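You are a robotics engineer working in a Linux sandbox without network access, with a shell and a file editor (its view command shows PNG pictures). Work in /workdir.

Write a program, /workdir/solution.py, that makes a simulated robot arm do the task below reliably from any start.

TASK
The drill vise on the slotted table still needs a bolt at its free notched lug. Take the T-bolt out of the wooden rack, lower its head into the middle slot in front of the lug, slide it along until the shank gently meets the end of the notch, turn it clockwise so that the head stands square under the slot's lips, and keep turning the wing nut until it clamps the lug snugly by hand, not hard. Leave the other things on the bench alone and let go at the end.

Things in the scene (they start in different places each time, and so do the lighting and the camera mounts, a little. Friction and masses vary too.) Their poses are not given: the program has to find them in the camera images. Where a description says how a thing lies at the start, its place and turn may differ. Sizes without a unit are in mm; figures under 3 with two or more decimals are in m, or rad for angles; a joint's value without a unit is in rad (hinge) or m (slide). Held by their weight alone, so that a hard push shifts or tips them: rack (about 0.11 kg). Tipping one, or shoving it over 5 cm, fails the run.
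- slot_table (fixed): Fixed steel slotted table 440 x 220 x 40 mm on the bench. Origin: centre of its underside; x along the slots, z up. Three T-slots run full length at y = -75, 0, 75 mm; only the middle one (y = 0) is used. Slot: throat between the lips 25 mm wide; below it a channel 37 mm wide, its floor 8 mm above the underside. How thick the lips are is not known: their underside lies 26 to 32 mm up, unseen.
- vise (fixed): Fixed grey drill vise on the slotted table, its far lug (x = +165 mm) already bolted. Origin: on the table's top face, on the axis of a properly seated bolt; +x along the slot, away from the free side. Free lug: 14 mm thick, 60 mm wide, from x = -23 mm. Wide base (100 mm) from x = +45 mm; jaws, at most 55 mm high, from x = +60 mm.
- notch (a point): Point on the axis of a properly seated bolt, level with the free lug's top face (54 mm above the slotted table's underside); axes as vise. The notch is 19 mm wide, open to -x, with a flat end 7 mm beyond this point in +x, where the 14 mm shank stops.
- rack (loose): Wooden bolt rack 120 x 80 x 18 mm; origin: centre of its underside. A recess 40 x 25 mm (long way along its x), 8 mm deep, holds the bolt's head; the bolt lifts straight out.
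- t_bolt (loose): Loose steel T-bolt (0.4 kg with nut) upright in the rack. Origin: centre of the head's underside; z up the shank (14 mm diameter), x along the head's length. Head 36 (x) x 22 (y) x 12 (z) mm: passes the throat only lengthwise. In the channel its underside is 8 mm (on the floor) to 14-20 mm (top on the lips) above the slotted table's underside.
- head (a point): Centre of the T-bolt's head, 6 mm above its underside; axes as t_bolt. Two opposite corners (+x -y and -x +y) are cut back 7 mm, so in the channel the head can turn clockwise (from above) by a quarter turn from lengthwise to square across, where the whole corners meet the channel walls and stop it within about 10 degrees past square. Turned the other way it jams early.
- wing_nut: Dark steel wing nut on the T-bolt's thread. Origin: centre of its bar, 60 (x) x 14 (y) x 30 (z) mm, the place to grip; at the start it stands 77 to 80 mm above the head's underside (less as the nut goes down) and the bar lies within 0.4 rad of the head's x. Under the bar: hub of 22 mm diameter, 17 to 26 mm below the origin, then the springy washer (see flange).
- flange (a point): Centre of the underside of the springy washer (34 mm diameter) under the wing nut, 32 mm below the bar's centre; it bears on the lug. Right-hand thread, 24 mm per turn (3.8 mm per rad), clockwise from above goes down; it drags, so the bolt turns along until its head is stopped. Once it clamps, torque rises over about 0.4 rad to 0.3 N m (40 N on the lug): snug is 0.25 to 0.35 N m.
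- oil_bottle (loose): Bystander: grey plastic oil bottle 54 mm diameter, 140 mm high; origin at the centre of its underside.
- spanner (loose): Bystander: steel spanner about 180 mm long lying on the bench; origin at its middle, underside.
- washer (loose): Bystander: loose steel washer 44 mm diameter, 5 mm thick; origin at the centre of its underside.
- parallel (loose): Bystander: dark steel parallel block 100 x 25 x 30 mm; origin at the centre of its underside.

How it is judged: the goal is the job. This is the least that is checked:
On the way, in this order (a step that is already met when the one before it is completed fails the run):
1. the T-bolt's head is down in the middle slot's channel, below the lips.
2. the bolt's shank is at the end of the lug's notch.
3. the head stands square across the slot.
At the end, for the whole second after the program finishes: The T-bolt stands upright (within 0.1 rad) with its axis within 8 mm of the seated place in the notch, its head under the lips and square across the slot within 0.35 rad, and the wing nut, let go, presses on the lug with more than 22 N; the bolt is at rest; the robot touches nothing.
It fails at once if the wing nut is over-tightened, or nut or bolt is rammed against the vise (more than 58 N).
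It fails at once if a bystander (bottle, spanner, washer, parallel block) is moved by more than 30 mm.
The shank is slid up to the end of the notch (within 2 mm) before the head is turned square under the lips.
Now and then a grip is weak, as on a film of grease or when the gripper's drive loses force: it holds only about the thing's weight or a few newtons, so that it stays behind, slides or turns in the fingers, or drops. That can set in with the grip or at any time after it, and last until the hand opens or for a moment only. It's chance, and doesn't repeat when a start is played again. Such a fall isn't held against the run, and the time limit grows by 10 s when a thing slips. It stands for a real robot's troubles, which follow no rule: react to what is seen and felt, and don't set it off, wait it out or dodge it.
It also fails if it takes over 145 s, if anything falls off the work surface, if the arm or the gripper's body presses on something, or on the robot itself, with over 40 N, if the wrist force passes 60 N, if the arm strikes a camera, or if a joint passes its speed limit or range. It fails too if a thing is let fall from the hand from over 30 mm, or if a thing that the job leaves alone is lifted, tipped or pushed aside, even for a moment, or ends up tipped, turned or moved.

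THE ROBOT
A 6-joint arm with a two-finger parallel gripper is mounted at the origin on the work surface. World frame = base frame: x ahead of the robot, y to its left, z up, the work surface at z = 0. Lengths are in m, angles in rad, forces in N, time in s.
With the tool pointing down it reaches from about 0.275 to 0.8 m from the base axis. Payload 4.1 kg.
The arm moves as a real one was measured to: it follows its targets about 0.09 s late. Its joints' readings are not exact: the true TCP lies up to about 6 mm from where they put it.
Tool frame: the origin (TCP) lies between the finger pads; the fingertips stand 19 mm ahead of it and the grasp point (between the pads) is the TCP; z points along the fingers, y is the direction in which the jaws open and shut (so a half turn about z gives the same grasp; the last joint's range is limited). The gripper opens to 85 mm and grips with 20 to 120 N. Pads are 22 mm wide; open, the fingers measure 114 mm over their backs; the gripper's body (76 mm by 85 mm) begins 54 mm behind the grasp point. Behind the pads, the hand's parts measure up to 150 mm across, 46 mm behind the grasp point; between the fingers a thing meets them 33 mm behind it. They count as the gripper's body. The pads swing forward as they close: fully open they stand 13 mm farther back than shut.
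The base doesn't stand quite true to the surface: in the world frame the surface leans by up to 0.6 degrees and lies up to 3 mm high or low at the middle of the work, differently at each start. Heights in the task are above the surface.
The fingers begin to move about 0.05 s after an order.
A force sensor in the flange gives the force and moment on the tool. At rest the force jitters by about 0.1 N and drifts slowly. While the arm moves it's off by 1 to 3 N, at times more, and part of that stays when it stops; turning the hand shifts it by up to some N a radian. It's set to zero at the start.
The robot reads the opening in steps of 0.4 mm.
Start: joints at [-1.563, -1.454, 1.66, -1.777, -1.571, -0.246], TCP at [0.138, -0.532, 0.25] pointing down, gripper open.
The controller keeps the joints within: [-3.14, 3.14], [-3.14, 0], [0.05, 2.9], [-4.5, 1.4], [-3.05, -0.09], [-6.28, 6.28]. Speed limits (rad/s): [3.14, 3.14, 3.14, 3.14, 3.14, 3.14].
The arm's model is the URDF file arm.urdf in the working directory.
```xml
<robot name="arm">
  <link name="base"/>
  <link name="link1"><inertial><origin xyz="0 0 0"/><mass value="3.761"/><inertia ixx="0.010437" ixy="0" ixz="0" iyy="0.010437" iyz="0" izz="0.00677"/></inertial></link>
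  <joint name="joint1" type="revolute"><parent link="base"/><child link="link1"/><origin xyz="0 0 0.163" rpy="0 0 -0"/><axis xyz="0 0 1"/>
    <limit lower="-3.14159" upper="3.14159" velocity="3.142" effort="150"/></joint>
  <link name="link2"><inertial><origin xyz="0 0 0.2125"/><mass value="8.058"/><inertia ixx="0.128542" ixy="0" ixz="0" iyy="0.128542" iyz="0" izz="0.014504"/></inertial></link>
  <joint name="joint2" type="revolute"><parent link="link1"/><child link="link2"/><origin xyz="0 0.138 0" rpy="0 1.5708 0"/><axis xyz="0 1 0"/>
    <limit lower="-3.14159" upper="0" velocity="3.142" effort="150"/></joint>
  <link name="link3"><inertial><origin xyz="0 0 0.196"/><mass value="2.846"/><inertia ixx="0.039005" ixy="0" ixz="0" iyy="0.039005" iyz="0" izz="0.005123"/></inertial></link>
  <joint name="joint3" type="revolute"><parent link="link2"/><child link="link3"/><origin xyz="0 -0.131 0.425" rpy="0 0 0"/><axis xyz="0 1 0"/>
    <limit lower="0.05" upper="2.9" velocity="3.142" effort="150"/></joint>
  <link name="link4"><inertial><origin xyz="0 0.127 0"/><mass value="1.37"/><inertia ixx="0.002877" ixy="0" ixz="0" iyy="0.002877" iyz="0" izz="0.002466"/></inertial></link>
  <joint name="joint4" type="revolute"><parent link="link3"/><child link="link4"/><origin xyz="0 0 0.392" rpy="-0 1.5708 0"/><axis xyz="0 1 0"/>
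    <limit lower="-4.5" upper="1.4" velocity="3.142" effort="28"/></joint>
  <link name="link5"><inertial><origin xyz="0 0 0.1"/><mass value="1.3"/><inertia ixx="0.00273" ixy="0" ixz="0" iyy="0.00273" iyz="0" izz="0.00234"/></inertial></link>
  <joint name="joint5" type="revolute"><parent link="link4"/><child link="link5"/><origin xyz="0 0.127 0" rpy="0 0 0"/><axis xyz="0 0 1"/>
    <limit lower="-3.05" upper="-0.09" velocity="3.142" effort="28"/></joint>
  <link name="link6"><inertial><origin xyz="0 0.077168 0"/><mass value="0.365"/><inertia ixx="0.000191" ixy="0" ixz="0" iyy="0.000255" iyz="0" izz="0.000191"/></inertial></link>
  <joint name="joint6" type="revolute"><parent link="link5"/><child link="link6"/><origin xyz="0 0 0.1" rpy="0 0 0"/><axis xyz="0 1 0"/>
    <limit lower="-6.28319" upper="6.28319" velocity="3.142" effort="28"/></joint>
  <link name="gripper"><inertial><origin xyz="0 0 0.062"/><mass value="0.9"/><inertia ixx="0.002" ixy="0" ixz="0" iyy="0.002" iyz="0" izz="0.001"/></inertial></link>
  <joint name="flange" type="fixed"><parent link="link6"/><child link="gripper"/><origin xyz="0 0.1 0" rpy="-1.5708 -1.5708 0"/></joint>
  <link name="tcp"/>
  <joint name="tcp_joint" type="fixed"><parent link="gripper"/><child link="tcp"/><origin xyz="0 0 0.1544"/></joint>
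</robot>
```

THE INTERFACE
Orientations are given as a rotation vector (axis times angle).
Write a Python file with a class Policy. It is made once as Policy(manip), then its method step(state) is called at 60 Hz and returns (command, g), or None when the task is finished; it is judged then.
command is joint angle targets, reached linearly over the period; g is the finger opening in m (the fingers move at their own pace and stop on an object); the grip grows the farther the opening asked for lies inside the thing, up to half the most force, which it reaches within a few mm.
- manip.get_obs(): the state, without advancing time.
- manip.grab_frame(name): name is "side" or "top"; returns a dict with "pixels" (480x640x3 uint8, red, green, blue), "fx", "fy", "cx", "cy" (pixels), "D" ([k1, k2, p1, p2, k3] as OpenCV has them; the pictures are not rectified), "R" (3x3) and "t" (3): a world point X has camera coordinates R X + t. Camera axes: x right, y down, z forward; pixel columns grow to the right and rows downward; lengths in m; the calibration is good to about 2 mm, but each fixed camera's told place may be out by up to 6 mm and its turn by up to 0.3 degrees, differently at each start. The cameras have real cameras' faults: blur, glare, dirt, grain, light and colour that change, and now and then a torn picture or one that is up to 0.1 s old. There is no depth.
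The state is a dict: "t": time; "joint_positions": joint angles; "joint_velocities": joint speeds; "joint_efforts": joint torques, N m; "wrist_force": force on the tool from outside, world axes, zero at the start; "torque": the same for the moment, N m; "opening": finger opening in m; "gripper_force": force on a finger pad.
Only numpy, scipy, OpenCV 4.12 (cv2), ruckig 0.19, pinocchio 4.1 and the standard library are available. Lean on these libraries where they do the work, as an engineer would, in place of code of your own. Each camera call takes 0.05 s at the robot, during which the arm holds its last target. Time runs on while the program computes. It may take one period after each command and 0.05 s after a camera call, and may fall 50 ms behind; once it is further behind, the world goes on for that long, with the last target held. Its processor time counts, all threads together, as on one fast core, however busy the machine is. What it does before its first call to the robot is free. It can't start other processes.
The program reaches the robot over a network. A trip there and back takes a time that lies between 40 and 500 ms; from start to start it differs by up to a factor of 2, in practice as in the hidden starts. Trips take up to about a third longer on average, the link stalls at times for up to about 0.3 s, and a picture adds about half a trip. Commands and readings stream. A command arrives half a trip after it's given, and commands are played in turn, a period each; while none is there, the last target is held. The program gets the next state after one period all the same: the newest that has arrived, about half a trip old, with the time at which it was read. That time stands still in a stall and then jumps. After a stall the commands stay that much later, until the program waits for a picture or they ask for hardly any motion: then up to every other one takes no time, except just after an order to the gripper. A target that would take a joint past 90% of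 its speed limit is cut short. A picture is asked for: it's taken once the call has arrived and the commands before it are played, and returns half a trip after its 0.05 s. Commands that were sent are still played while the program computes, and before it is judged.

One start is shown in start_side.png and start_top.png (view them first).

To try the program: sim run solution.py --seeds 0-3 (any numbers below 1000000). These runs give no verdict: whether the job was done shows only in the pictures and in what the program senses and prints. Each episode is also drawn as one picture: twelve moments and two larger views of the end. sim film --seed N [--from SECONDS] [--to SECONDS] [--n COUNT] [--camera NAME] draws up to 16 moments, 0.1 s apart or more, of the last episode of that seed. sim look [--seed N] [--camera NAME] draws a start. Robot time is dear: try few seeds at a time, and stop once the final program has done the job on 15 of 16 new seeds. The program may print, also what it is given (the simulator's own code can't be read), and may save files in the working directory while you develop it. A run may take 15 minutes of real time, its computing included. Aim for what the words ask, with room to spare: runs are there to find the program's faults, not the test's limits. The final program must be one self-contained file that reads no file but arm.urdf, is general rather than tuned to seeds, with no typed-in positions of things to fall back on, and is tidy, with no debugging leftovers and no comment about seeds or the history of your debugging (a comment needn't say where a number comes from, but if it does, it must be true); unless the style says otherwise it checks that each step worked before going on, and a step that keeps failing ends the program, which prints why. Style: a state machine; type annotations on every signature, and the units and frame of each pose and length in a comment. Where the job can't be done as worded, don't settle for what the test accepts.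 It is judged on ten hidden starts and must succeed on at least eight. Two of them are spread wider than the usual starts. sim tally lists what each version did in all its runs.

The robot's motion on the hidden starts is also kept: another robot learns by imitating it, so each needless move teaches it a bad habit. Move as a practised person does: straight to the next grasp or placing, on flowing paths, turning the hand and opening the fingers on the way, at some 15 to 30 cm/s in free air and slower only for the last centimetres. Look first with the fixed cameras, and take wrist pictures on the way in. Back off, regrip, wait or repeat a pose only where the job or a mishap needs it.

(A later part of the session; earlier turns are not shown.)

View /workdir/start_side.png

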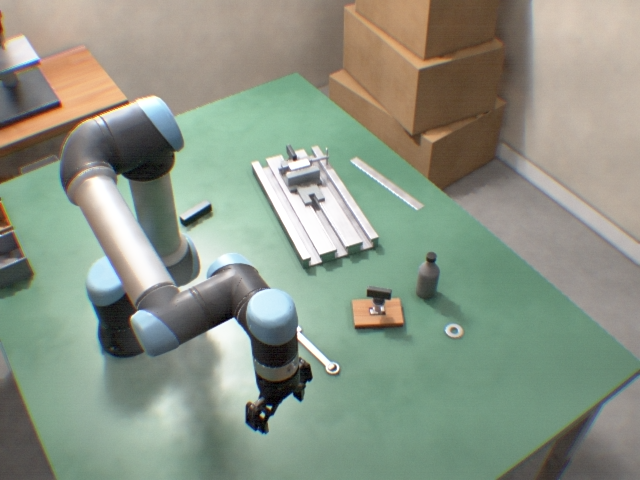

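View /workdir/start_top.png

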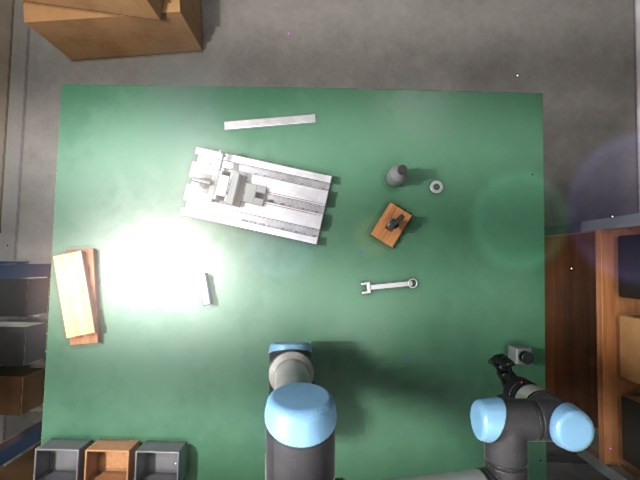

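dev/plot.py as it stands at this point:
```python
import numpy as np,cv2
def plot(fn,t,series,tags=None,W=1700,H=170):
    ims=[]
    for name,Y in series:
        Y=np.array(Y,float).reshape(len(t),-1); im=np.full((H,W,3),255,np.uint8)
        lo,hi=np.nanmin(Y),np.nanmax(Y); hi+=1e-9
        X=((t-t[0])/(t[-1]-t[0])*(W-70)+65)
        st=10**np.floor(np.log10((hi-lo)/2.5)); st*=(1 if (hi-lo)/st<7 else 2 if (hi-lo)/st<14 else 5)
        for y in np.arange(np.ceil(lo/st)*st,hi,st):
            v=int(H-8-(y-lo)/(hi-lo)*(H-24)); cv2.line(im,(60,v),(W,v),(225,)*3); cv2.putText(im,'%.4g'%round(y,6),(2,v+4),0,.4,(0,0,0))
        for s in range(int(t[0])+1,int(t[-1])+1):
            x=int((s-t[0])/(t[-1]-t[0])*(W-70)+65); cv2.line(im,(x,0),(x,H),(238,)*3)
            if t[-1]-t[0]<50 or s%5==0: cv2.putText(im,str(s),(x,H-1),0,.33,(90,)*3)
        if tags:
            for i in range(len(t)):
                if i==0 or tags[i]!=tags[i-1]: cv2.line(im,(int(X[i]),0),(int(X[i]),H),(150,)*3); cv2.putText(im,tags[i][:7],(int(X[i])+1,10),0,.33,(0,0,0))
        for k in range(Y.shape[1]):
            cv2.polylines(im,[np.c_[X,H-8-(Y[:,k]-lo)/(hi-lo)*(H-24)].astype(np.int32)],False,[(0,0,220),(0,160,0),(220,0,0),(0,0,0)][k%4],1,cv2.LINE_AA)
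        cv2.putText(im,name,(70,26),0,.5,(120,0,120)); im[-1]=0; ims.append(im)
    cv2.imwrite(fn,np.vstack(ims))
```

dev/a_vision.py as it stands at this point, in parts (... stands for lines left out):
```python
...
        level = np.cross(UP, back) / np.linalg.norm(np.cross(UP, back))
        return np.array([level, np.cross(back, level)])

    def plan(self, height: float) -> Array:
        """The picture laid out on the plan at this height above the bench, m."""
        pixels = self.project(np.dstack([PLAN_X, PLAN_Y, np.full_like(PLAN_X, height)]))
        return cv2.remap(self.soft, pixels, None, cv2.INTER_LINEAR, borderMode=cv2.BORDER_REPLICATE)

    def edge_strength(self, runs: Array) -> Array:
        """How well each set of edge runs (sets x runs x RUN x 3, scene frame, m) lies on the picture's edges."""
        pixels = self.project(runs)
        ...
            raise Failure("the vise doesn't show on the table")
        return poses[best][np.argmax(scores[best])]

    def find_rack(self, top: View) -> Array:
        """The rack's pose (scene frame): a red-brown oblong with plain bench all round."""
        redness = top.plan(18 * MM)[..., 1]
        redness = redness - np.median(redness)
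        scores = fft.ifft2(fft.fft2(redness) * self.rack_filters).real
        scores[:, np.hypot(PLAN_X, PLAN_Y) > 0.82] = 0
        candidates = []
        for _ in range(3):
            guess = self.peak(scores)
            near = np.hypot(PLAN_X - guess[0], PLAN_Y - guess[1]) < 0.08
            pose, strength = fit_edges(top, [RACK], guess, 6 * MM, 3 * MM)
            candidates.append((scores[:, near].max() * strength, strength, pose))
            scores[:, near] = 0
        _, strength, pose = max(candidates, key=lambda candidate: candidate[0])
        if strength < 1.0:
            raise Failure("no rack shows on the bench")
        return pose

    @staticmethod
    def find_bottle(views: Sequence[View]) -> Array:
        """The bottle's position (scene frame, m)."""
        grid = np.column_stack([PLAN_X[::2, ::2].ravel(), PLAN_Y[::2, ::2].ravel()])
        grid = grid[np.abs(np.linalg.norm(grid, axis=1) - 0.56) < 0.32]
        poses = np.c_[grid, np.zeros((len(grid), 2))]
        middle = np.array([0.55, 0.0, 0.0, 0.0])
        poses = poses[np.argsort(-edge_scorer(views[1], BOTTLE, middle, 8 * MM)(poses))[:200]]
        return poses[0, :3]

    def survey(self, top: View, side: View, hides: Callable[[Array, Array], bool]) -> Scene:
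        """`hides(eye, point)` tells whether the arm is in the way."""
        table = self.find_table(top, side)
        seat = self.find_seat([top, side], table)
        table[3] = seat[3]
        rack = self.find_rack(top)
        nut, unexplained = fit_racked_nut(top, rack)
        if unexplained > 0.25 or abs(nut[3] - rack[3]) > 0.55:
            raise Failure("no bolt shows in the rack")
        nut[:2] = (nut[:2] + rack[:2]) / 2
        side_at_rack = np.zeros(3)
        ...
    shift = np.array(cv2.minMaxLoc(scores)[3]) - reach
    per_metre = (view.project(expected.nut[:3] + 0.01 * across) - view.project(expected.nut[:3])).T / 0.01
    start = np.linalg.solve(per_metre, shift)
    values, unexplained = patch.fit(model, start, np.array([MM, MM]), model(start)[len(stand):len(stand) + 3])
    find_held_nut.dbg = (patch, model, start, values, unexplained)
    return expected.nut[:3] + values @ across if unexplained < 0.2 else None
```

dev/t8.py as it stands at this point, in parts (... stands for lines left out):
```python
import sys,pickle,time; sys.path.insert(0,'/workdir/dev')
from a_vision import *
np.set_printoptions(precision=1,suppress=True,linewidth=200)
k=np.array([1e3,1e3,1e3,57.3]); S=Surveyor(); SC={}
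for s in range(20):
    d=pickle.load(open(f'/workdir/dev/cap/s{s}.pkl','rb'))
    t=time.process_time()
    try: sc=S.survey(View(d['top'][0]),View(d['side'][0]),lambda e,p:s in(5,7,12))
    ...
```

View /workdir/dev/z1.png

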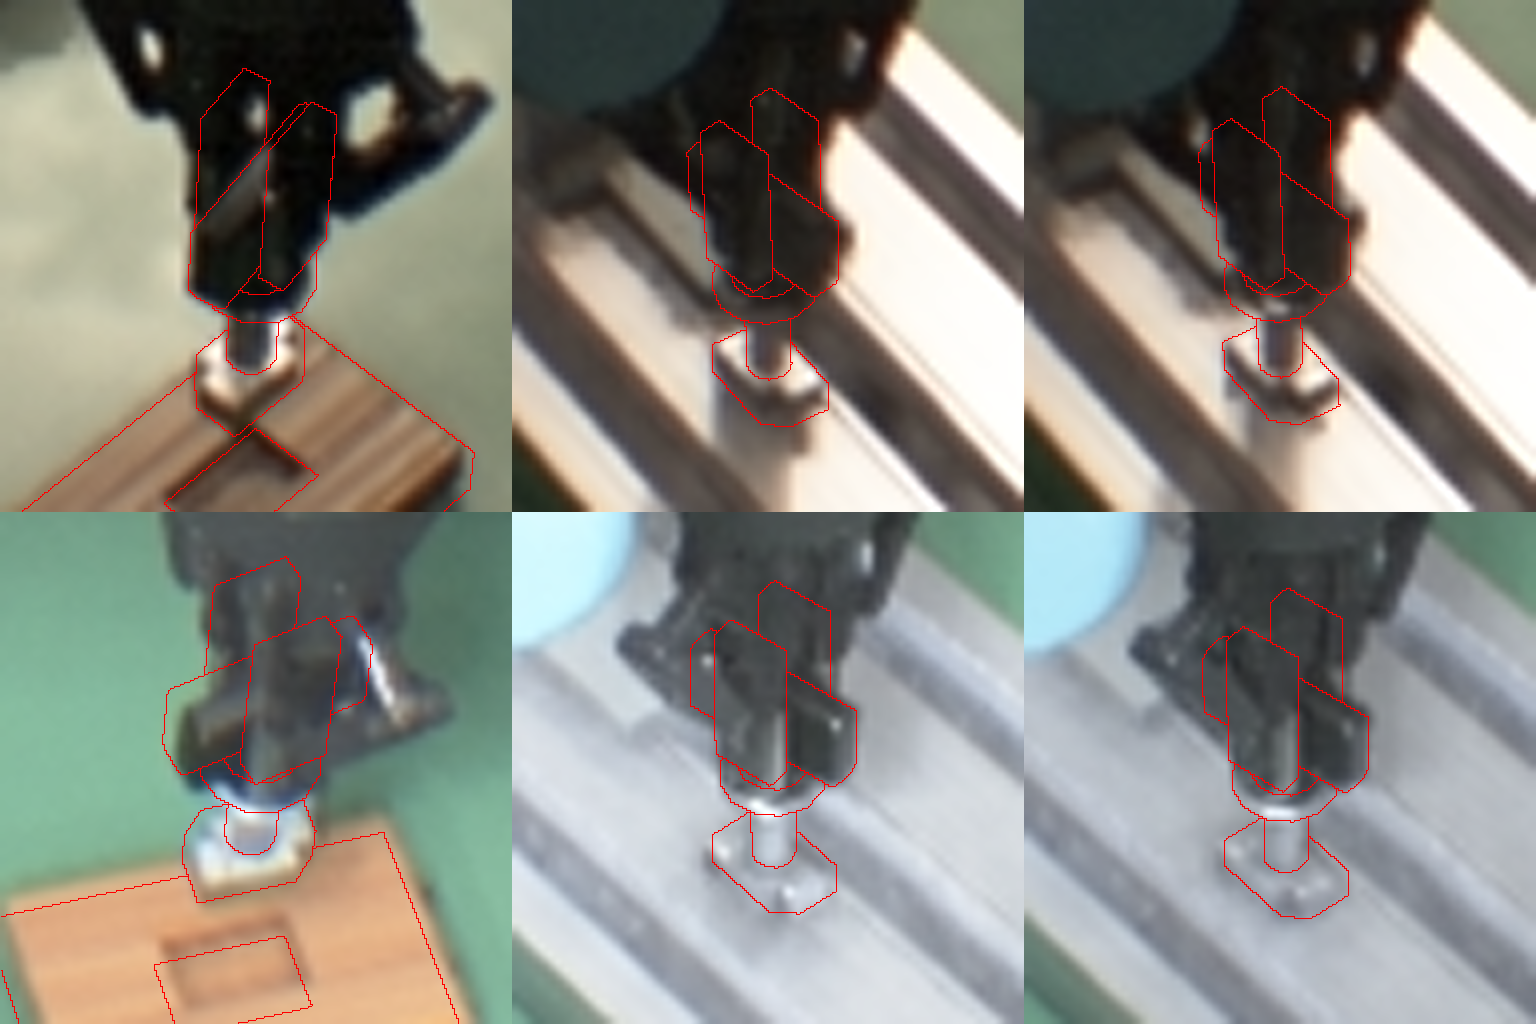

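```bash
cd /workdir; python - <<'E'
s=open('dev/a_vision.py').read()
a=s.index("    def find_rack(self"); b=s.index("    def survey(")
s=s[:a]+'''    def find_rack(self, top: View) -> Array:
        """The rack's pose (scene frame): a red-brown oblong with bare bench along all four sides."""
        redness = top.plan(18 * MM)[..., 1]
        scores = fft.ifft2(fft.fft2(redness - np.median(redness)) * self.rack_filters).real
        scores[:, np.hypot(PLAN_X, PLAN_Y) > 0.82] = 0
        along = np.linspace(-0.8, 0.8, 9)
        rim = np.array([[(a, side, 0) if long else (side, a, 0) for a in along]
                        for long in (True, False) for side in (-1, 1)])
        candidates = []
        for _ in range(4):
            guess = self.peak(scores)
            scores[:, np.hypot(PLAN_X - guess[0], PLAN_Y - guess[1]) < 0.08] = 0
            pose, _ = fit_edges(top, [RACK], guess, 6 * MM, 3 * MM)
            inner, outer = (top.sample((rim * [60 + out, 40 + out, 0] + [0, 0, 18]) * MM @ rot_z(pose[3]).T + pose[:3])
                            for out in (-8, 12))
            candidates.append((float(np.median((inner - outer)[..., 1], axis=1).min()), pose))
        contrast, pose = max(candidates, key=lambda candidate: candidate[0])
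        if contrast < 8:
            raise Failure("no rack shows on the bench")
        return pose

    @staticmethod
    def find_bottle(views: Sequence[View]) -> Array:
        """The bottle's position (scene frame, m): in both pictures a grey column with green on either side."""
        ground = np.dstack([PLAN_X, PLAN_Y, np.zeros_like(PLAN_X)])[::2, ::2]
        total = np.zeros(ground.shape[:2])
        for view in views:
            level = np.cross(UP, ground - view.eye)
            level /= np.linalg.norm(level, axis=-1, keepdims=True)
            for height, radius in ((25, 27), (60, 27), (95, 27), (130, 12)):  # mm
                left, middle, right = (view.sample(ground + (height * UP + side * (radius + 14) * level) * MM)
                                       @ [0, -1, 1] for side in (-1, 0, 1))
                total += np.tanh((np.minimum(left, right) - np.abs(middle)) / 30)
        total[np.linalg.norm(ground, axis=-1) > 0.9] = -np.inf
        return ground.reshape(-1, 3)[np.argmax(total)]

'''+s[b:]
a=s.index("    def plan(self"); b=s.index("    def edge_strength(")
s=s[:a]+'''    def sample(self, points: Array) -> Array:
        """Brightness, red less green and green less blue at a grid of points (scene frame, m)."""
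        return cv2.remap(self.soft, self.project(points), None, cv2.INTER_LINEAR, borderMode=cv2.BORDER_REPLICATE)

    def plan(self, height: float) -> Array:
        """The picture laid out on the plan at this height above the bench, m."""
        return self.sample(np.dstack([PLAN_X, PLAN_Y, np.full_like(PLAN_X, height)]))

'''+s[b:]
s=s.replace("model(start)[len(stand):len(stand) + 3])","model(start)[len(stand):len(stand) + 3])")
open('dev/a_vision.py','w').write(s)
E
OMP_NUM_THREADS=1 python dev/t8.py | head -20
cat > dev/b_control.py <<'E'


# ---------------------------------------------------------------- the robot

PERIOD = 1 / 60  # s
SENSOR_TO_TCP = 0.2544  # m; the moments are about a point this far up the tool's axis
HAND_DOWN = np.diag([1.0, -1.0, -1.0])

# A "hand" is [x, y, z, yaw, lean] in the robot frame: the TCP, the tool's x, and a turn about the jaws' axis.


def hand_axes(hand: Array) -> Array:
    return Rotation.from_euler("ZY", hand[3:]).as_matrix() @ HAND_DOWN


class Arm:
    """Kinematics."""

    def __init__(self) -> None:
        self.model = pin.buildModelFromUrdf("arm.urdf")
        self.data = self.model.createData()
        self.tcp = self.model.getFrameId("tcp")

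    def hand(self, joints: Array) -> Array:
        """The hand at these joint angles, its yaw counting whole turns of the last joint."""
        pin.framesForwardKinematics(self.model, self.data, joints)
        frame = self.data.oMf[self.tcp]
        axes = frame.rotation @ HAND_DOWN
        yaw = math.atan2(-axes[0, 1], axes[1, 1])
        yaw += math.tau * round((joints[0] - joints[5] - yaw) / math.tau)
        return np.r_[frame.translation, yaw, -math.asin(axes[2, 0])]

    def joints(self, hand: Array, near: Array) -> Array:
        """Joint angles for a hand close to where the angles `near` put it."""
        axes, joints = hand_axes(hand), near
        for _ in range(2):
            jacobian = pin.computeFrameJacobian(self.model, self.data, joints, self.tcp, pin.LOCAL_WORLD_ALIGNED)
            frame = pin.updateFramePlacement(self.model, self.data, self.tcp)
            error = np.r_[hand[:3] - frame.translation, pin.log3(axes @ frame.rotation.T)]
            joints = joints + np.linalg.solve(jacobian, error)
        return joints

    def hides(self, joints: Array, eye: Array, point: Array) -> bool:
        """Whether the forearm, wrist or hand comes between a camera and a bolt (robot frame, m)."""
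        pin.framesForwardKinematics(self.model, self.data, joints)
        knots = [self.data.oMi[joint].translation for joint in range(3, 7)] + [self.data.oMf[self.tcp].translation]
        knots.insert(4, knots[3] + 0.1 * self.data.oMi[6].rotation[:, 1] * 0)
        body = np.vstack([np.linspace(a, b, 8) for a, b in zip(knots, knots[1:])])
        sight = (eye - point) / np.linalg.norm(eye - point)
        return bool(np.linalg.norm(np.cross(body - point, sight), axis=1).min() < 0.085)


def progress(move: Array, speed: float) -> Array:
    """Share of a move (a difference of hands) done after each period, at up to `speed` m/s."""
    length = max(np.linalg.norm(move[:3]) / speed, np.abs(move[3:]).max() / 1.7, 1e-3)  # s at full speed
    limits = ruckig.InputParameter(1)
    limits.target_position = [length]
    limits.max_velocity, limits.max_acceleration, limits.max_jerk = [1.0], [3.5], [25.0]
    path = ruckig.Trajectory(1)
    ruckig.Ruckig(1).calculate(limits, path)
    times = np.arange(1, math.ceil(path.duration / PERIOD) + 1) * PERIOD
    return np.array([path.at_time(min(t, path.duration))[0][0] for t in times]) / length


@dataclass
class Leg:
    """A straight piece of a path."""

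    hand: Array  # its end
    speed: float = 0.28  # m/s
    blend: float = 0.0  # m before its end at which the next leg sets in


def flowing_path(start: Array, legs: Sequence[Leg]) -> Array:
    """A hand for each period; the legs overlap, which rounds the corners."""
    moves = np.diff([start, *(leg.hand for leg in legs)], axis=0)
    shares = [progress(move, leg.speed) for move, leg in zip(moves, legs)]
    begins = [0]
    for move, leg, share, following in zip(moves, legs, shares, shares[1:]):
        left = (1 - share) * max(np.linalg.norm(move[:3]), 0.05 * np.abs(move[3:]).max())
        begins.append(begins[-1] + max(int(np.argmax(left <= leg.blend + 1e-9)), len(share) - len(following)))
    ticks = np.arange(begins[-1] + len(shares[-1]))
    return start + sum(np.outer(np.interp(ticks - begin, np.arange(len(share)), share, left=0), move)
                       for begin, share, move in zip(begins, shares, moves))


class Follower:
    """Smooth approach, along one axis, to a limit that moves with the readings."""

    def __init__(self, top_speed: float, acceleration: float) -> None:
        self.top_speed, self.acceleration, self.speed = top_speed, acceleration, 0.0

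    def step(self, room: float) -> float:
        """How far to go in this period, with `room` left to the limit."""
        room = max(room, 0.0)
        wanted = min(self.top_speed, room / 0.12, math.sqrt(self.acceleration * room))
        self.speed = min(wanted, self.speed + self.acceleration * PERIOD)
        return self.speed * PERIOD


class Belief:
    """Kalman filter for where the held nut is.

    State, m: robot frame less scene frame near the hand (x, y, z), then the nut's
    offset from the TCP along the bar and upward. The jaws centre it in their own direction.
    """

    def __init__(self) -> None:
        self.mean = np.zeros(5)
        self.cov = np.diag(np.square([3.7 * MM, 3.7 * MM, 2.5 * MM, 0, 0]))

    @staticmethod
    def mapping(yaw: float) -> Array:
        """From the state to the nut in the scene frame less the TCP in the robot frame."""
        return np.column_stack([-np.eye(3), heading(yaw), UP])

    def nut(self, hand: Array) -> Array:
        """The nut's position (scene frame, m) with the hand there."""
        return hand[:3] + self.mapping(hand[3]) @ self.mean

    def hand(self, nut: Array, yaw: float) -> Array:
        """The hand that puts the nut there (scene frame, m)."""
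        return np.r_[nut - self.mapping(yaw) @ self.mean, yaw, 0.0]

    def spread(self, yaw: float, direction: Array) -> float:
        """Standard deviation of the nut's position in a direction, m."""
        row = direction @ self.mapping(yaw)
        return math.sqrt(row @ self.cov @ row)

    def observe(self, hand: Array, direction: Array, nut: Array, sigma: float) -> None:
        """With the hand there, the nut was level with `nut` (scene frame, m) in this direction, within `sigma` m."""
        row = direction @ self.mapping(hand[3])
        gain = self.cov @ row / (row @ self.cov @ row + sigma ** 2)
        self.mean = self.mean + gain * (direction @ (nut - self.nut(hand)))
        self.cov = self.cov - np.outer(gain, row @ self.cov)

    def loosen(self, frames: Sequence[float] = (0, 0, 0), grip: Sequence[float] = (0, 0)) -> None:
        """Allow for changes of about this much (m) in the state."""
        self.cov = self.cov + np.diag(np.square([*frames, *grip]))


class ThroatSearch:
    """Odds for where the slot's throat is across the slot (m) and how the head must be turned to pass it."""

    PLAY = 1.5 * MM

    def __init__(self, spread: float) -> None:
        self.shift, self.turn = np.meshgrid(np.arange(-12, 12.1, 0.25) * MM, np.arange(-0.3, 0.301, 0.01))
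        self.odds = ((np.exp(-0.5 * (self.shift / spread) ** 2) + 0.03 * np.exp(-0.5 * (self.shift / 5 / MM) ** 2))
                     * (np.exp(-0.5 * (self.turn / 0.02) ** 2) + 0.04 * np.exp(-0.5 * (self.turn / 0.1) ** 2)))

    def overlaps(self, shift: float, turn: float) -> tuple[Array, Array]:
        """For each case, whether a try there lands on the left lip, and on the right one."""
        skew = turn - self.turn
        play = self.PLAY - np.maximum(18 * MM * skew, -11 * MM * skew)  # clockwise, the cut corners lead
        return shift - self.shift > play, self.shift - shift > play

    def landed(self, shift: float, turn: float, lever: float) -> None:
        """A try there met a lip, which bore on the head `lever` m to the left of its middle."""
        left, right = self.overlaps(shift, turn)
        on_left = 0.5 + 0.42 * math.tanh(lever / (6 * MM))
        self.odds *= np.select([left & right, left, right], [0.5, on_left, 1 - on_left], 0.02)

    def best(self) -> tuple[float, float]:
        """The shift (m) and turn most likely to pass."""
        tries = itertools.product(np.arange(-10, 10.1, 0.5) * MM, np.arange(-0.24, 0.241, 0.03))
        return max(tries, key=lambda attempt: self.odds[~np.logical_or(*self.overlaps(*attempt))].sum())


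@dataclass
class Reading:
    hand: Array  # as the joints give it
    load: Array  # force (N) and moment (N m) on the tool, robot frame
    opening: float  # m
    pad_force: float  # N


class Slip(Exception):
    """The grip on the bolt has given way."""


class State(enum.Enum):
    SURVEY = enum.auto()
    REACH = enum.auto()
    GRIP = enum.auto()
    CARRY = enum.auto()
    INSERT = enum.auto()
    SLIDE = enum.auto()
    TIGHTEN = enum.auto()
    RELEASE = enum.auto()
    RECOVER = enum.auto()
    DONE = enum.auto()


Steps = Generator[None, None, Any]  # yields once for each period

OPEN = 48 * MM  # finger opening about the bar
SHUT = 5 * MM  # well inside the bar, for a firm grip
GRIP_RISE = 11 * MM  # TCP above the bar's centre: keeps the fingertips off the hub
ENTRY = -55 * MM  # along the slot from the seat: where the head goes in, clear of the lug
HOVER = 12 * MM  # head above the table before it goes in
RIDE = 3.5 * MM  # head above the channel's floor: under the thickest lips, with the flange over the lug
SIDE_STIFFNESS = 5000.0  # N/m at the head of the held bolt
SNUG = 0.30  # N m
CLAMP_RATE = 0.75  # N m per rad
MAX_VISITS = 5  # to any one state


class Policy:
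    """State machine: each state's handler moves the hand a period at a time and returns the next state."""

    def __init__(self, manip: Any) -> None:
        self.manip = manip
        self.arm = Arm()
        self.surveyor = Surveyor()
        self.belief = Belief()
        self.state = State.SURVEY
        self.steps = self.run()
        self.readings: deque[Reading] = deque(maxlen=60)
        self.free_air: list[tuple[float, float]] = []  # yaw, and the moment about z that is read with no load
        self.joints = np.zeros(0)  # last target
        self.hand = np.zeros(5)  # last target
        self.opening = 85 * MM  # last order
        self.holding = False
        self.tare = np.zeros(6)  # load with the bolt hanging free
        self.sag = np.zeros(5)  # read hand less its target, likewise
        self.scene: Scene
        self.bolt: Bolt

    def step(self, state: dict[str, Any]) -> tuple[Array, float] | None:
        if not self.joints.size:
            self.joints = np.array(state["joint_positions"])
            self.hand = self.arm.hand(self.joints)
        self.readings.append(Reading(self.arm.hand(np.array(state["joint_positions"])),
                                     np.r_[state["wrist_force"], state["torque"]],
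                                     state["opening"], state["gripper_force"]))
        try:
            next(self.steps)
        except StopIteration:
            return None
        self.joints = self.arm.joints(self.hand, self.joints)
        return self.joints, self.opening

    def run(self) -> Steps:
        handlers: dict[State, Callable[[], Steps]] = {
            State.SURVEY: self.survey, State.REACH: self.reach, State.GRIP: self.grip, State.CARRY: self.carry,
            State.INSERT: self.insert, State.SLIDE: self.slide, State.TIGHTEN: self.tighten,
            State.RELEASE: self.release, State.RECOVER: self.recover,
        }
        visits = dict.fromkeys(State, 0)
        while self.state is not State.DONE:
            visits[self.state] += 1
            try:
                if visits[self.state] > MAX_VISITS:
                    raise Failure("this step keeps failing")
                self.state = yield from handlers[self.state]()
            except Slip as slip:
                print(f"{self.state.name}: {slip}")
                self.state = State.RECOVER
            except Failure as failure:
                print(f"Giving up in {self.state.name}: {failure}")
                return

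    # ------------------------------------------------------------ sensing

    def recent(self, count: int) -> list[Reading]:
        return list(self.readings)[-count:]

    def load(self, count: int) -> Array:
        """Mean force and moment (robot frame) over the last readings, beyond those of the bolt hanging free."""
        return np.mean([reading.load for reading in self.recent(count)], axis=0) - self.tare

    def side_force(self, count: int, depth: float) -> Array:
        """Level force (robot frame, N) acting `depth` m below the TCP. The moments tell it best: they don't drift."""
        moment = self.load(count)[3:]
        return np.array([-moment[1], moment[0], 0.0]) / (SENSOR_TO_TCP + depth)

    def felt_hand(self, count: int = 1) -> Array:
        """Where the hand was at the last readings, comparable with its targets."""
        return np.mean([reading.hand for reading in self.recent(count)], axis=0) - self.sag

    def stiffness(self) -> float:
        """Vertical stiffness of the arm, N/m: it falls with the reach."""
        return 4700.0 / float(self.hand[:2] @ self.hand[:2])

    def look(self, name: str) -> View:
        view = View(self.manip.grab_frame(name))
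        view.eye = self.scene.views[name].eye.copy()
        return view

    def sight_held_nut(self, in_rack: bool) -> bool:
        """Correct the belief from a side picture of the bolt in the fingers. False if it can't be made out."""
        for _ in range(2):
            view = self.look("side")
            view.eye += self.scene.side_at_rack * in_rack
            expected = Bolt(np.r_[self.belief.nut(self.hand), self.hand[3]], self.bolt.twist)
            nut = find_held_nut(view, None if in_rack else self.scene.views["side"], expected,
                                self.hand[:3] - self.belief.mean[:3], self.scene.rack if in_rack else None)
            if nut is not None:
                for direction in view.across(nut):
                    self.belief.observe(self.hand, direction, nut, 1.0 * MM)
                return True
        return False

    # ------------------------------------------------------------ moving

    def tick(self) -> Steps:
        """Let a period pass, and watch the grip."""
        yield
        if self.holding:
            recent = self.recent(4)
            if all(reading.opening < 9 * MM for reading in recent):
                raise Slip("the bolt has left the fingers")
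            if all(reading.pad_force < 15 or reading.opening > 17 * MM for reading in recent):
                raise Slip("the fingers have lost their force")

    def wait(self, seconds: float) -> Steps:
        for _ in range(round(seconds / PERIOD)):
            yield from self.tick()

    def travel(self, *legs: Leg, free: bool = False) -> Steps:
        """Follow a path. While it is `free` of contact, note how the moment's zero depends on the yaw."""
        for self.hand in flowing_path(self.hand, legs):
            yield from self.tick()
            if free:
                self.free_air.append((self.readings[-1].hand[3], self.readings[-1].load[5]))

    def catch_up(self) -> Steps:
        """Wait until the readings show the hand at its target and still."""
        for _ in range(90):
            yield from self.tick()
            hands = np.array([reading.hand for reading in self.recent(6)])
            if np.abs(hands[-1] - self.hand)[:3].max() < 2 * MM and np.ptp(hands[:, :3], axis=0).max() < 0.08 * MM:
                return

    def probe(self, direction: Array, clear: float, end: float, lead: float, touch: Callable[[], bool],
              top_speed: float, steer: Callable[[], None] | None = None) -> Steps:
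        """Move in a direction (robot frame) until `touch`, or for `end` m; returns whether it touched.

        The way is known to be free for `clear` m. Beyond that the target runs at most `lead` m
        ahead of the readings, which bounds the force however late they come.
        """
        origin = direction @ self.hand[:3]
        follower = Follower(top_speed, 0.3)
        while not touch():
            reached = direction @ self.felt_hand()[:3] - origin
            if reached >= end:
                return False
            room = max(clear, reached + lead) - (direction @ self.hand[:3] - origin)
            self.hand[:3] += direction * follower.step(room)
            if steer:
                steer()
            yield from self.tick()
        return True

    def nut_at(self, along: float, head_height: float) -> Array:
        """The nut (scene frame, m) with the bolt `along` the slot from the seat and its head's underside that high."""
        seat = self.scene.seat
        return seat[:3] + along * heading(seat[3]) + (head_height + nut_height(self.bolt.twist)) * UP

    def entry_yaw(self, near: float) -> float:
        """The hand's yaw that lays the head along the slot and leaves the last joint room for the whole turn."""
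        seat = self.scene.seat
        least = math.atan2(seat[1], seat[0]) + 0.1
        return nearest_half_turn(seat[3] + self.bolt.twist, max(near, least + math.pi / 2))

    # ------------------------------------------------------------ states

    def survey(self) -> Steps:
        """Find everything with the fixed cameras."""
        try:
            top, side = (View(self.manip.grab_frame(name)) for name in ("top", "side"))
            self.scene = self.surveyor.survey(top, side, lambda eye, point: self.arm.hides(self.joints, eye, point))
        except Failure as failure:
            print(f"SURVEY: {failure}")
            yield from self.tick()
            return State.SURVEY
        self.bolt = self.scene.bolt
        return State.REACH

    def reach(self) -> Steps:
        """Bring the open fingers down about the bar."""
        yaw = nearest_half_turn(self.bolt.nut[3], (self.hand[3] + self.entry_yaw(self.hand[3])) / 2)
        self.belief.mean[3:] = 0, -GRIP_RISE
        grasp = self.belief.hand(self.bolt.nut[:3], yaw)
        self.opening = OPEN
        yield from self.travel(Leg(grasp + [0, 0, 0.07, 0, 0], blend=0.03), Leg(grasp, speed=0.12), free=True)
        return State.GRIP

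    def grip(self) -> Steps:
        """Close the fingers gently, and see where the bolt has ended up in them."""
        while self.opening > SHUT:
            self.opening = max(SHUT, self.opening - (0.12 if self.opening > 34 * MM else 0.05) * PERIOD)
            yield from self.tick()
        yield from self.wait(0.1)
        self.belief.loosen(grip=(0.05, 0.05))
        self.belief.observe(self.hand, heading(self.hand[3]), self.bolt.nut[:3], 0.8 * MM)
        self.belief.observe(self.hand, UP, self.bolt.nut[:3], 0.3 * MM)
        self.sight_held_nut(in_rack=True)
        yield from self.wait(4 * PERIOD)
        if not 11 * MM < self.readings[-1].opening < 16.5 * MM:
            raise Slip("the fingers didn't close on the bar")
        self.holding = True
        return State.CARRY

    def carry(self) -> Steps:
        """Take the bolt to just above the slot, and check it there."""
        self.belief.loosen(frames=(1.2 * MM, 1.2 * MM, 1.5 * MM), grip=(0.3 * MM, 0.3 * MM))
        hover = self.belief.hand(self.nut_at(ENTRY, TABLE_TOP + HOVER), self.entry_yaw(self.hand[3]))
        height = hover[2] + 15 * MM
        yield from self.travel(Leg(np.r_[self.hand[:2], height, self.hand[3:]], speed=0.15, blend=0.025),
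                               Leg(np.r_[hover[:2], height, hover[3:]], blend=0.03), Leg(hover, speed=0.1), free=True)
        self.sight_held_nut(in_rack=False)
        yield from self.wait(8 * PERIOD)
        self.tare = np.mean([reading.load for reading in self.recent(6)], axis=0)
        self.sag = self.readings[-1].hand - self.hand
        return State.INSERT

    def insert(self) -> Steps:
        """Lower the head through the throat to the channel's floor, feeling for the throat if it meets a lip."""
        left = heading(self.scene.seat[3] + math.pi / 2)
        depth = GRIP_RISE + nut_height(self.bolt.twist)
        lead = 26.0 / self.stiffness()
        entry = self.belief.hand(self.nut_at(ENTRY, TABLE_TOP), self.hand[3])
        search = ThroatSearch(math.hypot(self.belief.spread(self.hand[3], left), 0.6 * MM))
        shift, turn = 0.0, 0.0

        def pressed() -> bool:
            return self.load(2)[2] > 6.0

        def give_way() -> None:
            force = self.side_force(3, depth) @ left
            if abs(force) > 0.4:
                self.hand[:3] += left * force / SIDE_STIFFNESS * PERIOD / 0.6

        for _ in range(12):
            lips = self.belief.hand(self.nut_at(ENTRY, TABLE_TOP), self.hand[3])[2]
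            doubt = 2 * self.belief.spread(self.hand[3], UP)
            yield from self.travel(Leg(np.r_[(entry[:3] + shift * left)[:2], lips + doubt + 0.5 * MM,
                                             entry[3] + turn, 0], speed=0.04))
            above = self.hand[2] - lips
            if not (yield from self.probe(-UP, above - doubt, above + doubt, lead, pressed, 0.02, give_way)):
                break
            yield from self.catch_up()
            load = self.load(6)
            lever = (load[3:] @ heading(self.scene.seat[3]) - (SENSOR_TO_TCP + depth) * load[:3] @ left) / load[2]
            print("lip", shift, turn, load.round(2), lever, self.felt_hand()[2] - lips)
            self.belief.observe(self.felt_hand(), UP, self.nut_at(ENTRY, TABLE_TOP), 0.2 * MM)
            search.landed(shift, turn, lever)
            shift, turn = search.best()
            yield from self.travel(Leg(np.r_[self.hand[:2], self.felt_hand()[2] + 1.2 * MM, self.hand[3:]], speed=0.04))
        else:
            raise Failure("the head won't pass the slot's throat")
        floor = self.nut_at(ENTRY, CHANNEL_FLOOR)
        above = self.belief.nut(self.hand)[2] - floor[2]
        doubt = 2 * self.belief.spread(self.hand[3], UP)
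        if not (yield from self.probe(-UP, above - doubt, above + doubt + 4 * MM, lead, pressed, 0.025, give_way)):
            raise Slip("the head didn't meet the channel's floor")
        print("floor", self.belief.nut(self.felt_hand()) - floor, (self.belief.nut(self.felt_hand()) - floor) @ left)
        self.belief.observe(self.felt_hand(), UP, floor, 0.2 * MM)
        self.belief.observe(self.felt_hand(), left, floor, 0.8 * MM)
        return State.SLIDE

    def slide(self) -> Steps:
        """Lift the head off the floor and slide along until the shank meets the end of the notch."""
        forward = heading(self.scene.seat[3])
        left = np.cross(UP, forward)
        depth = GRIP_RISE + FLANGE_DROP + 10 * MM
        seated = self.nut_at(0.0, CHANNEL_FLOOR + RIDE)
        doubt = 2 * self.belief.spread(self.hand[3], forward) + 1 * MM
        yield from self.travel(
            Leg(self.belief.hand(self.nut_at(ENTRY, CHANNEL_FLOOR + RIDE), self.hand[3]), speed=0.03, blend=1 * MM),
            Leg(self.belief.hand(seated - doubt * forward, self.hand[3]), speed=0.06))

        def stopped() -> bool:
            return self.side_force(2, depth) @ forward < -2.0

        if not (yield from self.probe(forward, 0.0, 2 * doubt + 5 * MM, 1.8 * MM, stopped, 0.02)):
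            raise Slip("the shank didn't meet the end of the notch")
        bend = self.side_force(2, depth) @ forward / SIDE_STIFFNESS
        print("end", (self.belief.nut(self.felt_hand()) - seated) @ forward + bend, doubt)
        self.belief.observe(self.felt_hand(), forward, seated - bend * forward, 0.4 * MM)
        return State.TIGHTEN

    def idle_moment(self) -> Callable[[float], float]:
        """The moment about z that the sensor reads with no load, as a function of the hand's yaw."""
        yaws, moments = np.array(self.free_air).T
        terms = np.column_stack([np.ones_like(yaws), np.cos(yaws), np.sin(yaws)])
        level, cos, sin = np.linalg.solve(terms.T @ terms + 0.01 * np.eye(3), terms.T @ moments)
        return lambda yaw: level + cos * math.cos(yaw) + sin * math.sin(yaw)

    def tighten(self) -> Steps:
        """Turn clockwise: first the head comes square, then the nut runs down and clamps."""
        forward = heading(self.scene.seat[3])
        left = np.cross(UP, forward)
        depth = GRIP_RISE + nut_height(self.bolt.twist) - 10 * MM
        seated = self.nut_at(-0.4 * MM, CHANNEL_FLOOR + RIDE)
        idle, first = self.idle_moment(), self.hand[3]
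        follower = Follower(1.0, 2.0)
        free_turn = 2.2 + self.bolt.twist  # the nut can't clamp sooner
        on_lug, sink = LUG_TOP + FLANGE_DROP, 0.0
        steady = 0
        while steady < 12:
            felt = self.felt_hand(5)
            turned, ordered = first - felt[3], first - self.hand[3]
            force, lift = self.side_force(5, depth), self.load(5)[2] - 3.0
            torque = (self.load(5)[5] + self.tare[5] - idle(felt[3])
                      - np.cross(self.belief.mean[3] * heading(felt[3]), force)[2])
            self.dbg = (turned, torque, lift, *force[:2])
            self.belief.loosen(frames=(0.02 * MM, 0.02 * MM, 0), grip=(0.01 * MM, 0))
            if turned > 1.1 or abs(force @ left) > 0.4:
                self.belief.observe(felt, left, seated - force / SIDE_STIFFNESS, 2.0 * MM)
            if force @ forward < -0.6 or (torque > 0.12 and turned > 0.3):
                self.belief.observe(felt, forward, seated - force / SIDE_STIFFNESS, 2.0 * MM)
            limit = max(free_turn, turned + (SNUG - torque) / CLAMP_RATE)
            yaw = self.hand[3] - follower.step(limit - ordered)
            if turned > 1.6 and (lift > 0 or lift < -5 or seated[2] - PITCH * (turned - 1.6) < on_lug):
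                sink -= lift / self.stiffness() * PERIOD / 0.7
            height = max(seated[2] - PITCH * max(ordered - 1.6, 0.0), on_lug) - sink
            target = self.belief.hand(np.r_[seated[:2], height], yaw)
            self.hand[:3] += np.clip(0.2 * (target - self.hand)[:3], -0.3 * MM, 0.3 * MM)
            self.hand[3] = yaw
            steady = steady + 1 if torque > SNUG - 0.025 and ordered - turned < 0.04 else 0
            if ordered > 6.6:
                raise Failure("the nut turns without clamping")
            yield from self.tick()
        print("snug", turned, torque, lift, sink, self.belief.mean)
        return State.RELEASE

    def release(self) -> Steps:
        """Let go and lift the hand clear."""
        self.holding = False
        self.opening = 36 * MM
        yield from self.wait(0.2)
        yield from self.travel(Leg(self.hand + [0, 0, 0.08, 0, 0], speed=0.18))
        yield from self.catch_up()
        return State.DONE

    def recover(self) -> Steps:
        self.holding = False
        yield from self.wait(1.0)
        raise Failure("no recovery yet")
E
cat > dev/c_log.py <<'E'


import pickle as _pk, time as _tm
_P=Policy
class _M:
    def __init__(s,m,o): s.m=m; s.o=o
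    def get_obs(s): return s.m.get_obs()
    def grab_frame(s,n):
        f=s.m.grab_frame(n); o=s.o
        o.pics.append(dict(name=n,frame=f,state=o.state.name,hand=o.hand.copy(),mean=o.belief.mean.copy(),cov=o.belief.cov.copy(),i=len(o.log),bolt=vars(o.bolt).copy() if hasattr(o,'bolt') else None)); return f
class Policy(_P):
    def __init__(s,m):
        s.pics=[]; s.log=[]; s.dbg=(0,)*5; super().__init__(_M(m,s))
    def step(s,st):
        t=_tm.process_time()
        try: r=super().step(st)
        except Exception:
            import traceback; traceback.print_exc(); print(traceback.format_exc()); r=None
        s.log.append(dict(st,state=s.state.name,hand=s.hand.copy(),felt=s.readings[-1].hand-s.sag,g=s.opening,mean=s.belief.mean.copy(),dbg=s.dbg,tare=s.tare.copy(),cpu=_tm.process_time()-t))
        if r is None:
            k=int(abs(s.pics[0]['frame']['t'][0])*1e7)%1000000
            sc={a:(vars(b) if a=='bolt' else {n:v.eye for n,v in b.items()} if a=='views' else b) for a,b in vars(s.scene).items()} if hasattr(s,'scene') else None
            _pk.dump((s.log,s.pics,sc),open(f'/workdir/dev/log/k{k}.pkl','wb')); print('KEY',k)
            print(' '.join(f"{l['state']}@{l['t']:.1f}" for i,l in enumerate(s.log) if i==0 or l['state']!=s.log[i-1]['state']))
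        return r
E
cat > dev/go.sh <<'E'
#!/bin/bash
cd /workdir; cat dev/a_vision.py dev/b_control.py > solution.py; cat solution.py dev/c_log.py $2 > dev/logged.py
sim run dev/logged.py --seeds $1 > dev/last.log; cat dev/last.log >> dev/all.log; grep -v "drawn, pic" dev/last.log | grep -v "KEY\|printed:" | sed 's/(forces smoothed.*limit)//'; grep -o "film_[0-9_]*" dev/last.log | xargs
python - <<'F'
import re,os
t=open('/workdir/dev/last.log').read()
for blk in re.split(r'(?=^seed \d+:)',t,flags=re.M):
    m=re.match(r'seed (\d+):.*?KEY (\d+)',blk,re.S)
    if m: os.rename(f'/workdir/dev/log/k{m[2]}.pkl',f'/workdir/dev/log/r{m[1]}.pkl')
F
E
chmod +x dev/go.sh
cat > dev/pl.py <<'E'
import sys,pickle,numpy as np; sys.path.insert(0,'/workdir/dev')
from plot import plot
s=sys.argv[1]; log,pics,sc=pickle.load(open(f'/workdir/dev/log/r{s}.pkl','rb'))
t0=float(sys.argv[2]) if len(sys.argv)>2 else [l['t'] for l in log if l['state']=='INSERT'][0]; t1=float(sys.argv[3]) if len(sys.argv)>3 else 999
log=[l for l in log if t0<=l['t']<=t1]; g=lambda k:np.array([l[k] for l in log]); y=sc['seat'][3]; R=np.array([[np.cos(y),-np.sin(y)],[np.sin(y),np.cos(y)]])
T=g('torque')-g('tare')[:,3:]; H=g('hand'); Fe=g('felt'); zmin=H[:,2].min()
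plot(f'/workdir/dev/p{s}.png',g('t'),[('Fz',(g('wrist_force')-g('tare')[:,:3])[:,2]),('side F along,left',np.c_[-T[:,1],T[:,0]]@R/.34),('torque',g('dbg')[:,1]),('z felt,cmd',((np.c_[Fe[:,2],H[:,2]]-zmin)*1e3).clip(-5,55)),('yaw',np.c_[Fe[:,3],H[:,3]]),('belief e_along e_left d',np.c_[g('mean')[:,:2]@R,g('mean')[:,3]]*1e3),('open,grip',np.c_[g('opening')*1e3,g('gripper_force')])],list(g('state')),H=160)
E
dev/go.sh 3; python dev/pl.py 3
```

View /workdir/dev/p3.png

```text
0 [510.5 177.9   0.   75. ] [ 470.  -198.5    0.    -0.5] [ 470.8 -199.5   87.3  -17.7] -17.1 [-0.2 -0.6  0. ] [ 674. -352.    0.] 0.59
1 [651.6  89.2   0.  103.9] [ 370.5 -259.     0.    19.9] [ 371.2 -259.1   89.7   37.2] 17.3 [-2.6 -5.2  0. ] [ 770. -272.    0.] 0.60
2 [538.7 172.6   0.   77.2] [ 462.2 -284.5    0.   179.2] [ 461.8 -285.4   87.   157. ] -22.2 [0.2 1.8 0. ] [ 682. -320.    0.] 0.67
3 [470.1 119.6   0.   92.5] [ 441.  -290.5    0.    13.1] [ 440.3 -291.6   89.3   23.9] 10.8 [ 0.7 -3.5  0. ] [ 682. -312.    0.] 0.68
4 [629.6 149.7   0.   76.5] [ 535.8 -322.2    0.   167.1] [ 535.5 -321.6   87.1  145.5] -21.6 [-3.7  2.2  0. ] [ 698. -344.    0.] 0.64
5 [618.9  55.4   0.   83.2] [ 369.5 -237.     0.   174.5] [ 369.9 -237.9   88.8  178.5] 4.0 [0. 0. 0.] [ 674. -328.    0.] 0.63
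6 [517.6 186.5   0.   86.2] [ 431.2 -249.5    0.    19.4] [ 432.2 -249.5   89.9   39.9] 20.5 [-0.2 -2.5  0. ] [ 658. -296.    0.] 0.75
7 [508.  180.7   0.   81.5] [ 373.8 -242.5    0.   151.8] [ 373.2 -242.8   87.   129.4] -22.4 [0. 0. 0.] [ 250. -296.    0.] 0.75
8 [519.7  39.7   0.   98.6] [ 468.5 -426.5    0.   163. ] [ 468.4 -426.2   89.4  174.7] 11.7 [-6.6 -5.5  0. ] [ 690. -288.    0.] 0.67
9 [649.4 -16.9   0.   98.6] [ 365.8 -347.     0.   153.5] [ 365.5 -349.    89.   161.1] 7.6 [-6.6 -1.6  0. ] [ 714. -344.    0.] 0.64
10 [621.7 149.2   0.   78.8] [ 374.5 -349.2    0.   154.3] [ 375.  -350.3   89.7  171.3] 17.0 [0.6 1.3 0. ] [ 674. -336.    0.] 0.72
11 [519.4 158.3   0.   75.4] [ 431.  -216.2    0.   173. ] [ 429.7 -215.7   87.9  164.2] -8.8 [0.4 1.4 0. ] [ 658. -344.    0.] 0.74
12 [563.5  78.9   0.   80.1] [ 382.2 -186.2    0.   169.8] [ 381.9 -186.1   88.6  171.3] 1.5 [0. 0. 0.] [ 722. -304.    0.] 0.57
13 [677.1 145.7   0.   82.4] [ 523.  -309.2    0.    39.2] [ 523.1 -309.7   88.6   40.4] 1.2 [-3.  -1.1  0. ] [ 722. -280.    0.] 0.74
14 [633.8   9.4   0.  101.5] [ 526.8 -395.5    0.   167.2] [ 526.1 -395.1   89.3  179.3] 12.2 [-2.8 -2.6  0. ] [ 682. -312.    0.] 0.71
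15 [499.1 205.2   0.   75.9] [ 457.8 -168.7    0.    26.9] [ 457.9 -169.3   88.8   31.6] 4.7 [6.9 8.  0. ] [ 650. -296.    0.] 0.72
16 [609.2 107.5   0.   85.5] [ 458.8 -331.2    0.     9.4] [ 458.6 -331.3   88.     2. ] -7.4 [-7.5 -3.1  0. ] [ 658. -304.    0.] 0.69
17 [611.4  61.9   0.   85.9] [ 430.5 -313.2    0.     4.4] [ 430.6 -314.5   88.2    0.3] -4.1 [-1.8  0.5  0. ] [ 714. -344.    0.] 0.69
18 [592.3  29.4   0.   76.9] [ 418.  -350.5    0.     7.9] [ 418.3 -351.8   87.8   -2.3] -10.3 [-1.7  0.8  0. ] [ 682. -328.    0.] 0.67
19 [595.4 200.9   0.   76.6] [ 454.  -242.8    0.   163.1] [ 453.5 -242.9   88.7  166.5] 3.4 [ 1.9 10.2  0. ] [ 682. -296.    0.] 0.62
seed 3: ran (30.61 s, 0.62 s of it while the program computed)
  peaks : {'wrist_N': 12.9, 'joint_speed': 0.32}
    floor [1.48001362e-04 1.63362071e-05 7.92355434e-04] -0.00014856664610411334
    end 0.0033133997898983788 0.003074713765910163
    snug 4.6866193635660975 0.2836940399862747 -4.889457546004002 0.00047449199631812496 [ 0.00078219  0.00656241  0.00145927  0.00319709 -0.01105111]
    REACH@0.0 GRIP@3.9 CARRY@5.3 INSERT@8.3 SLIDE@14.0 TIGHTEN@18.1 RELEASE@27.5 DONE@29.0
1 run
film_23_3
```

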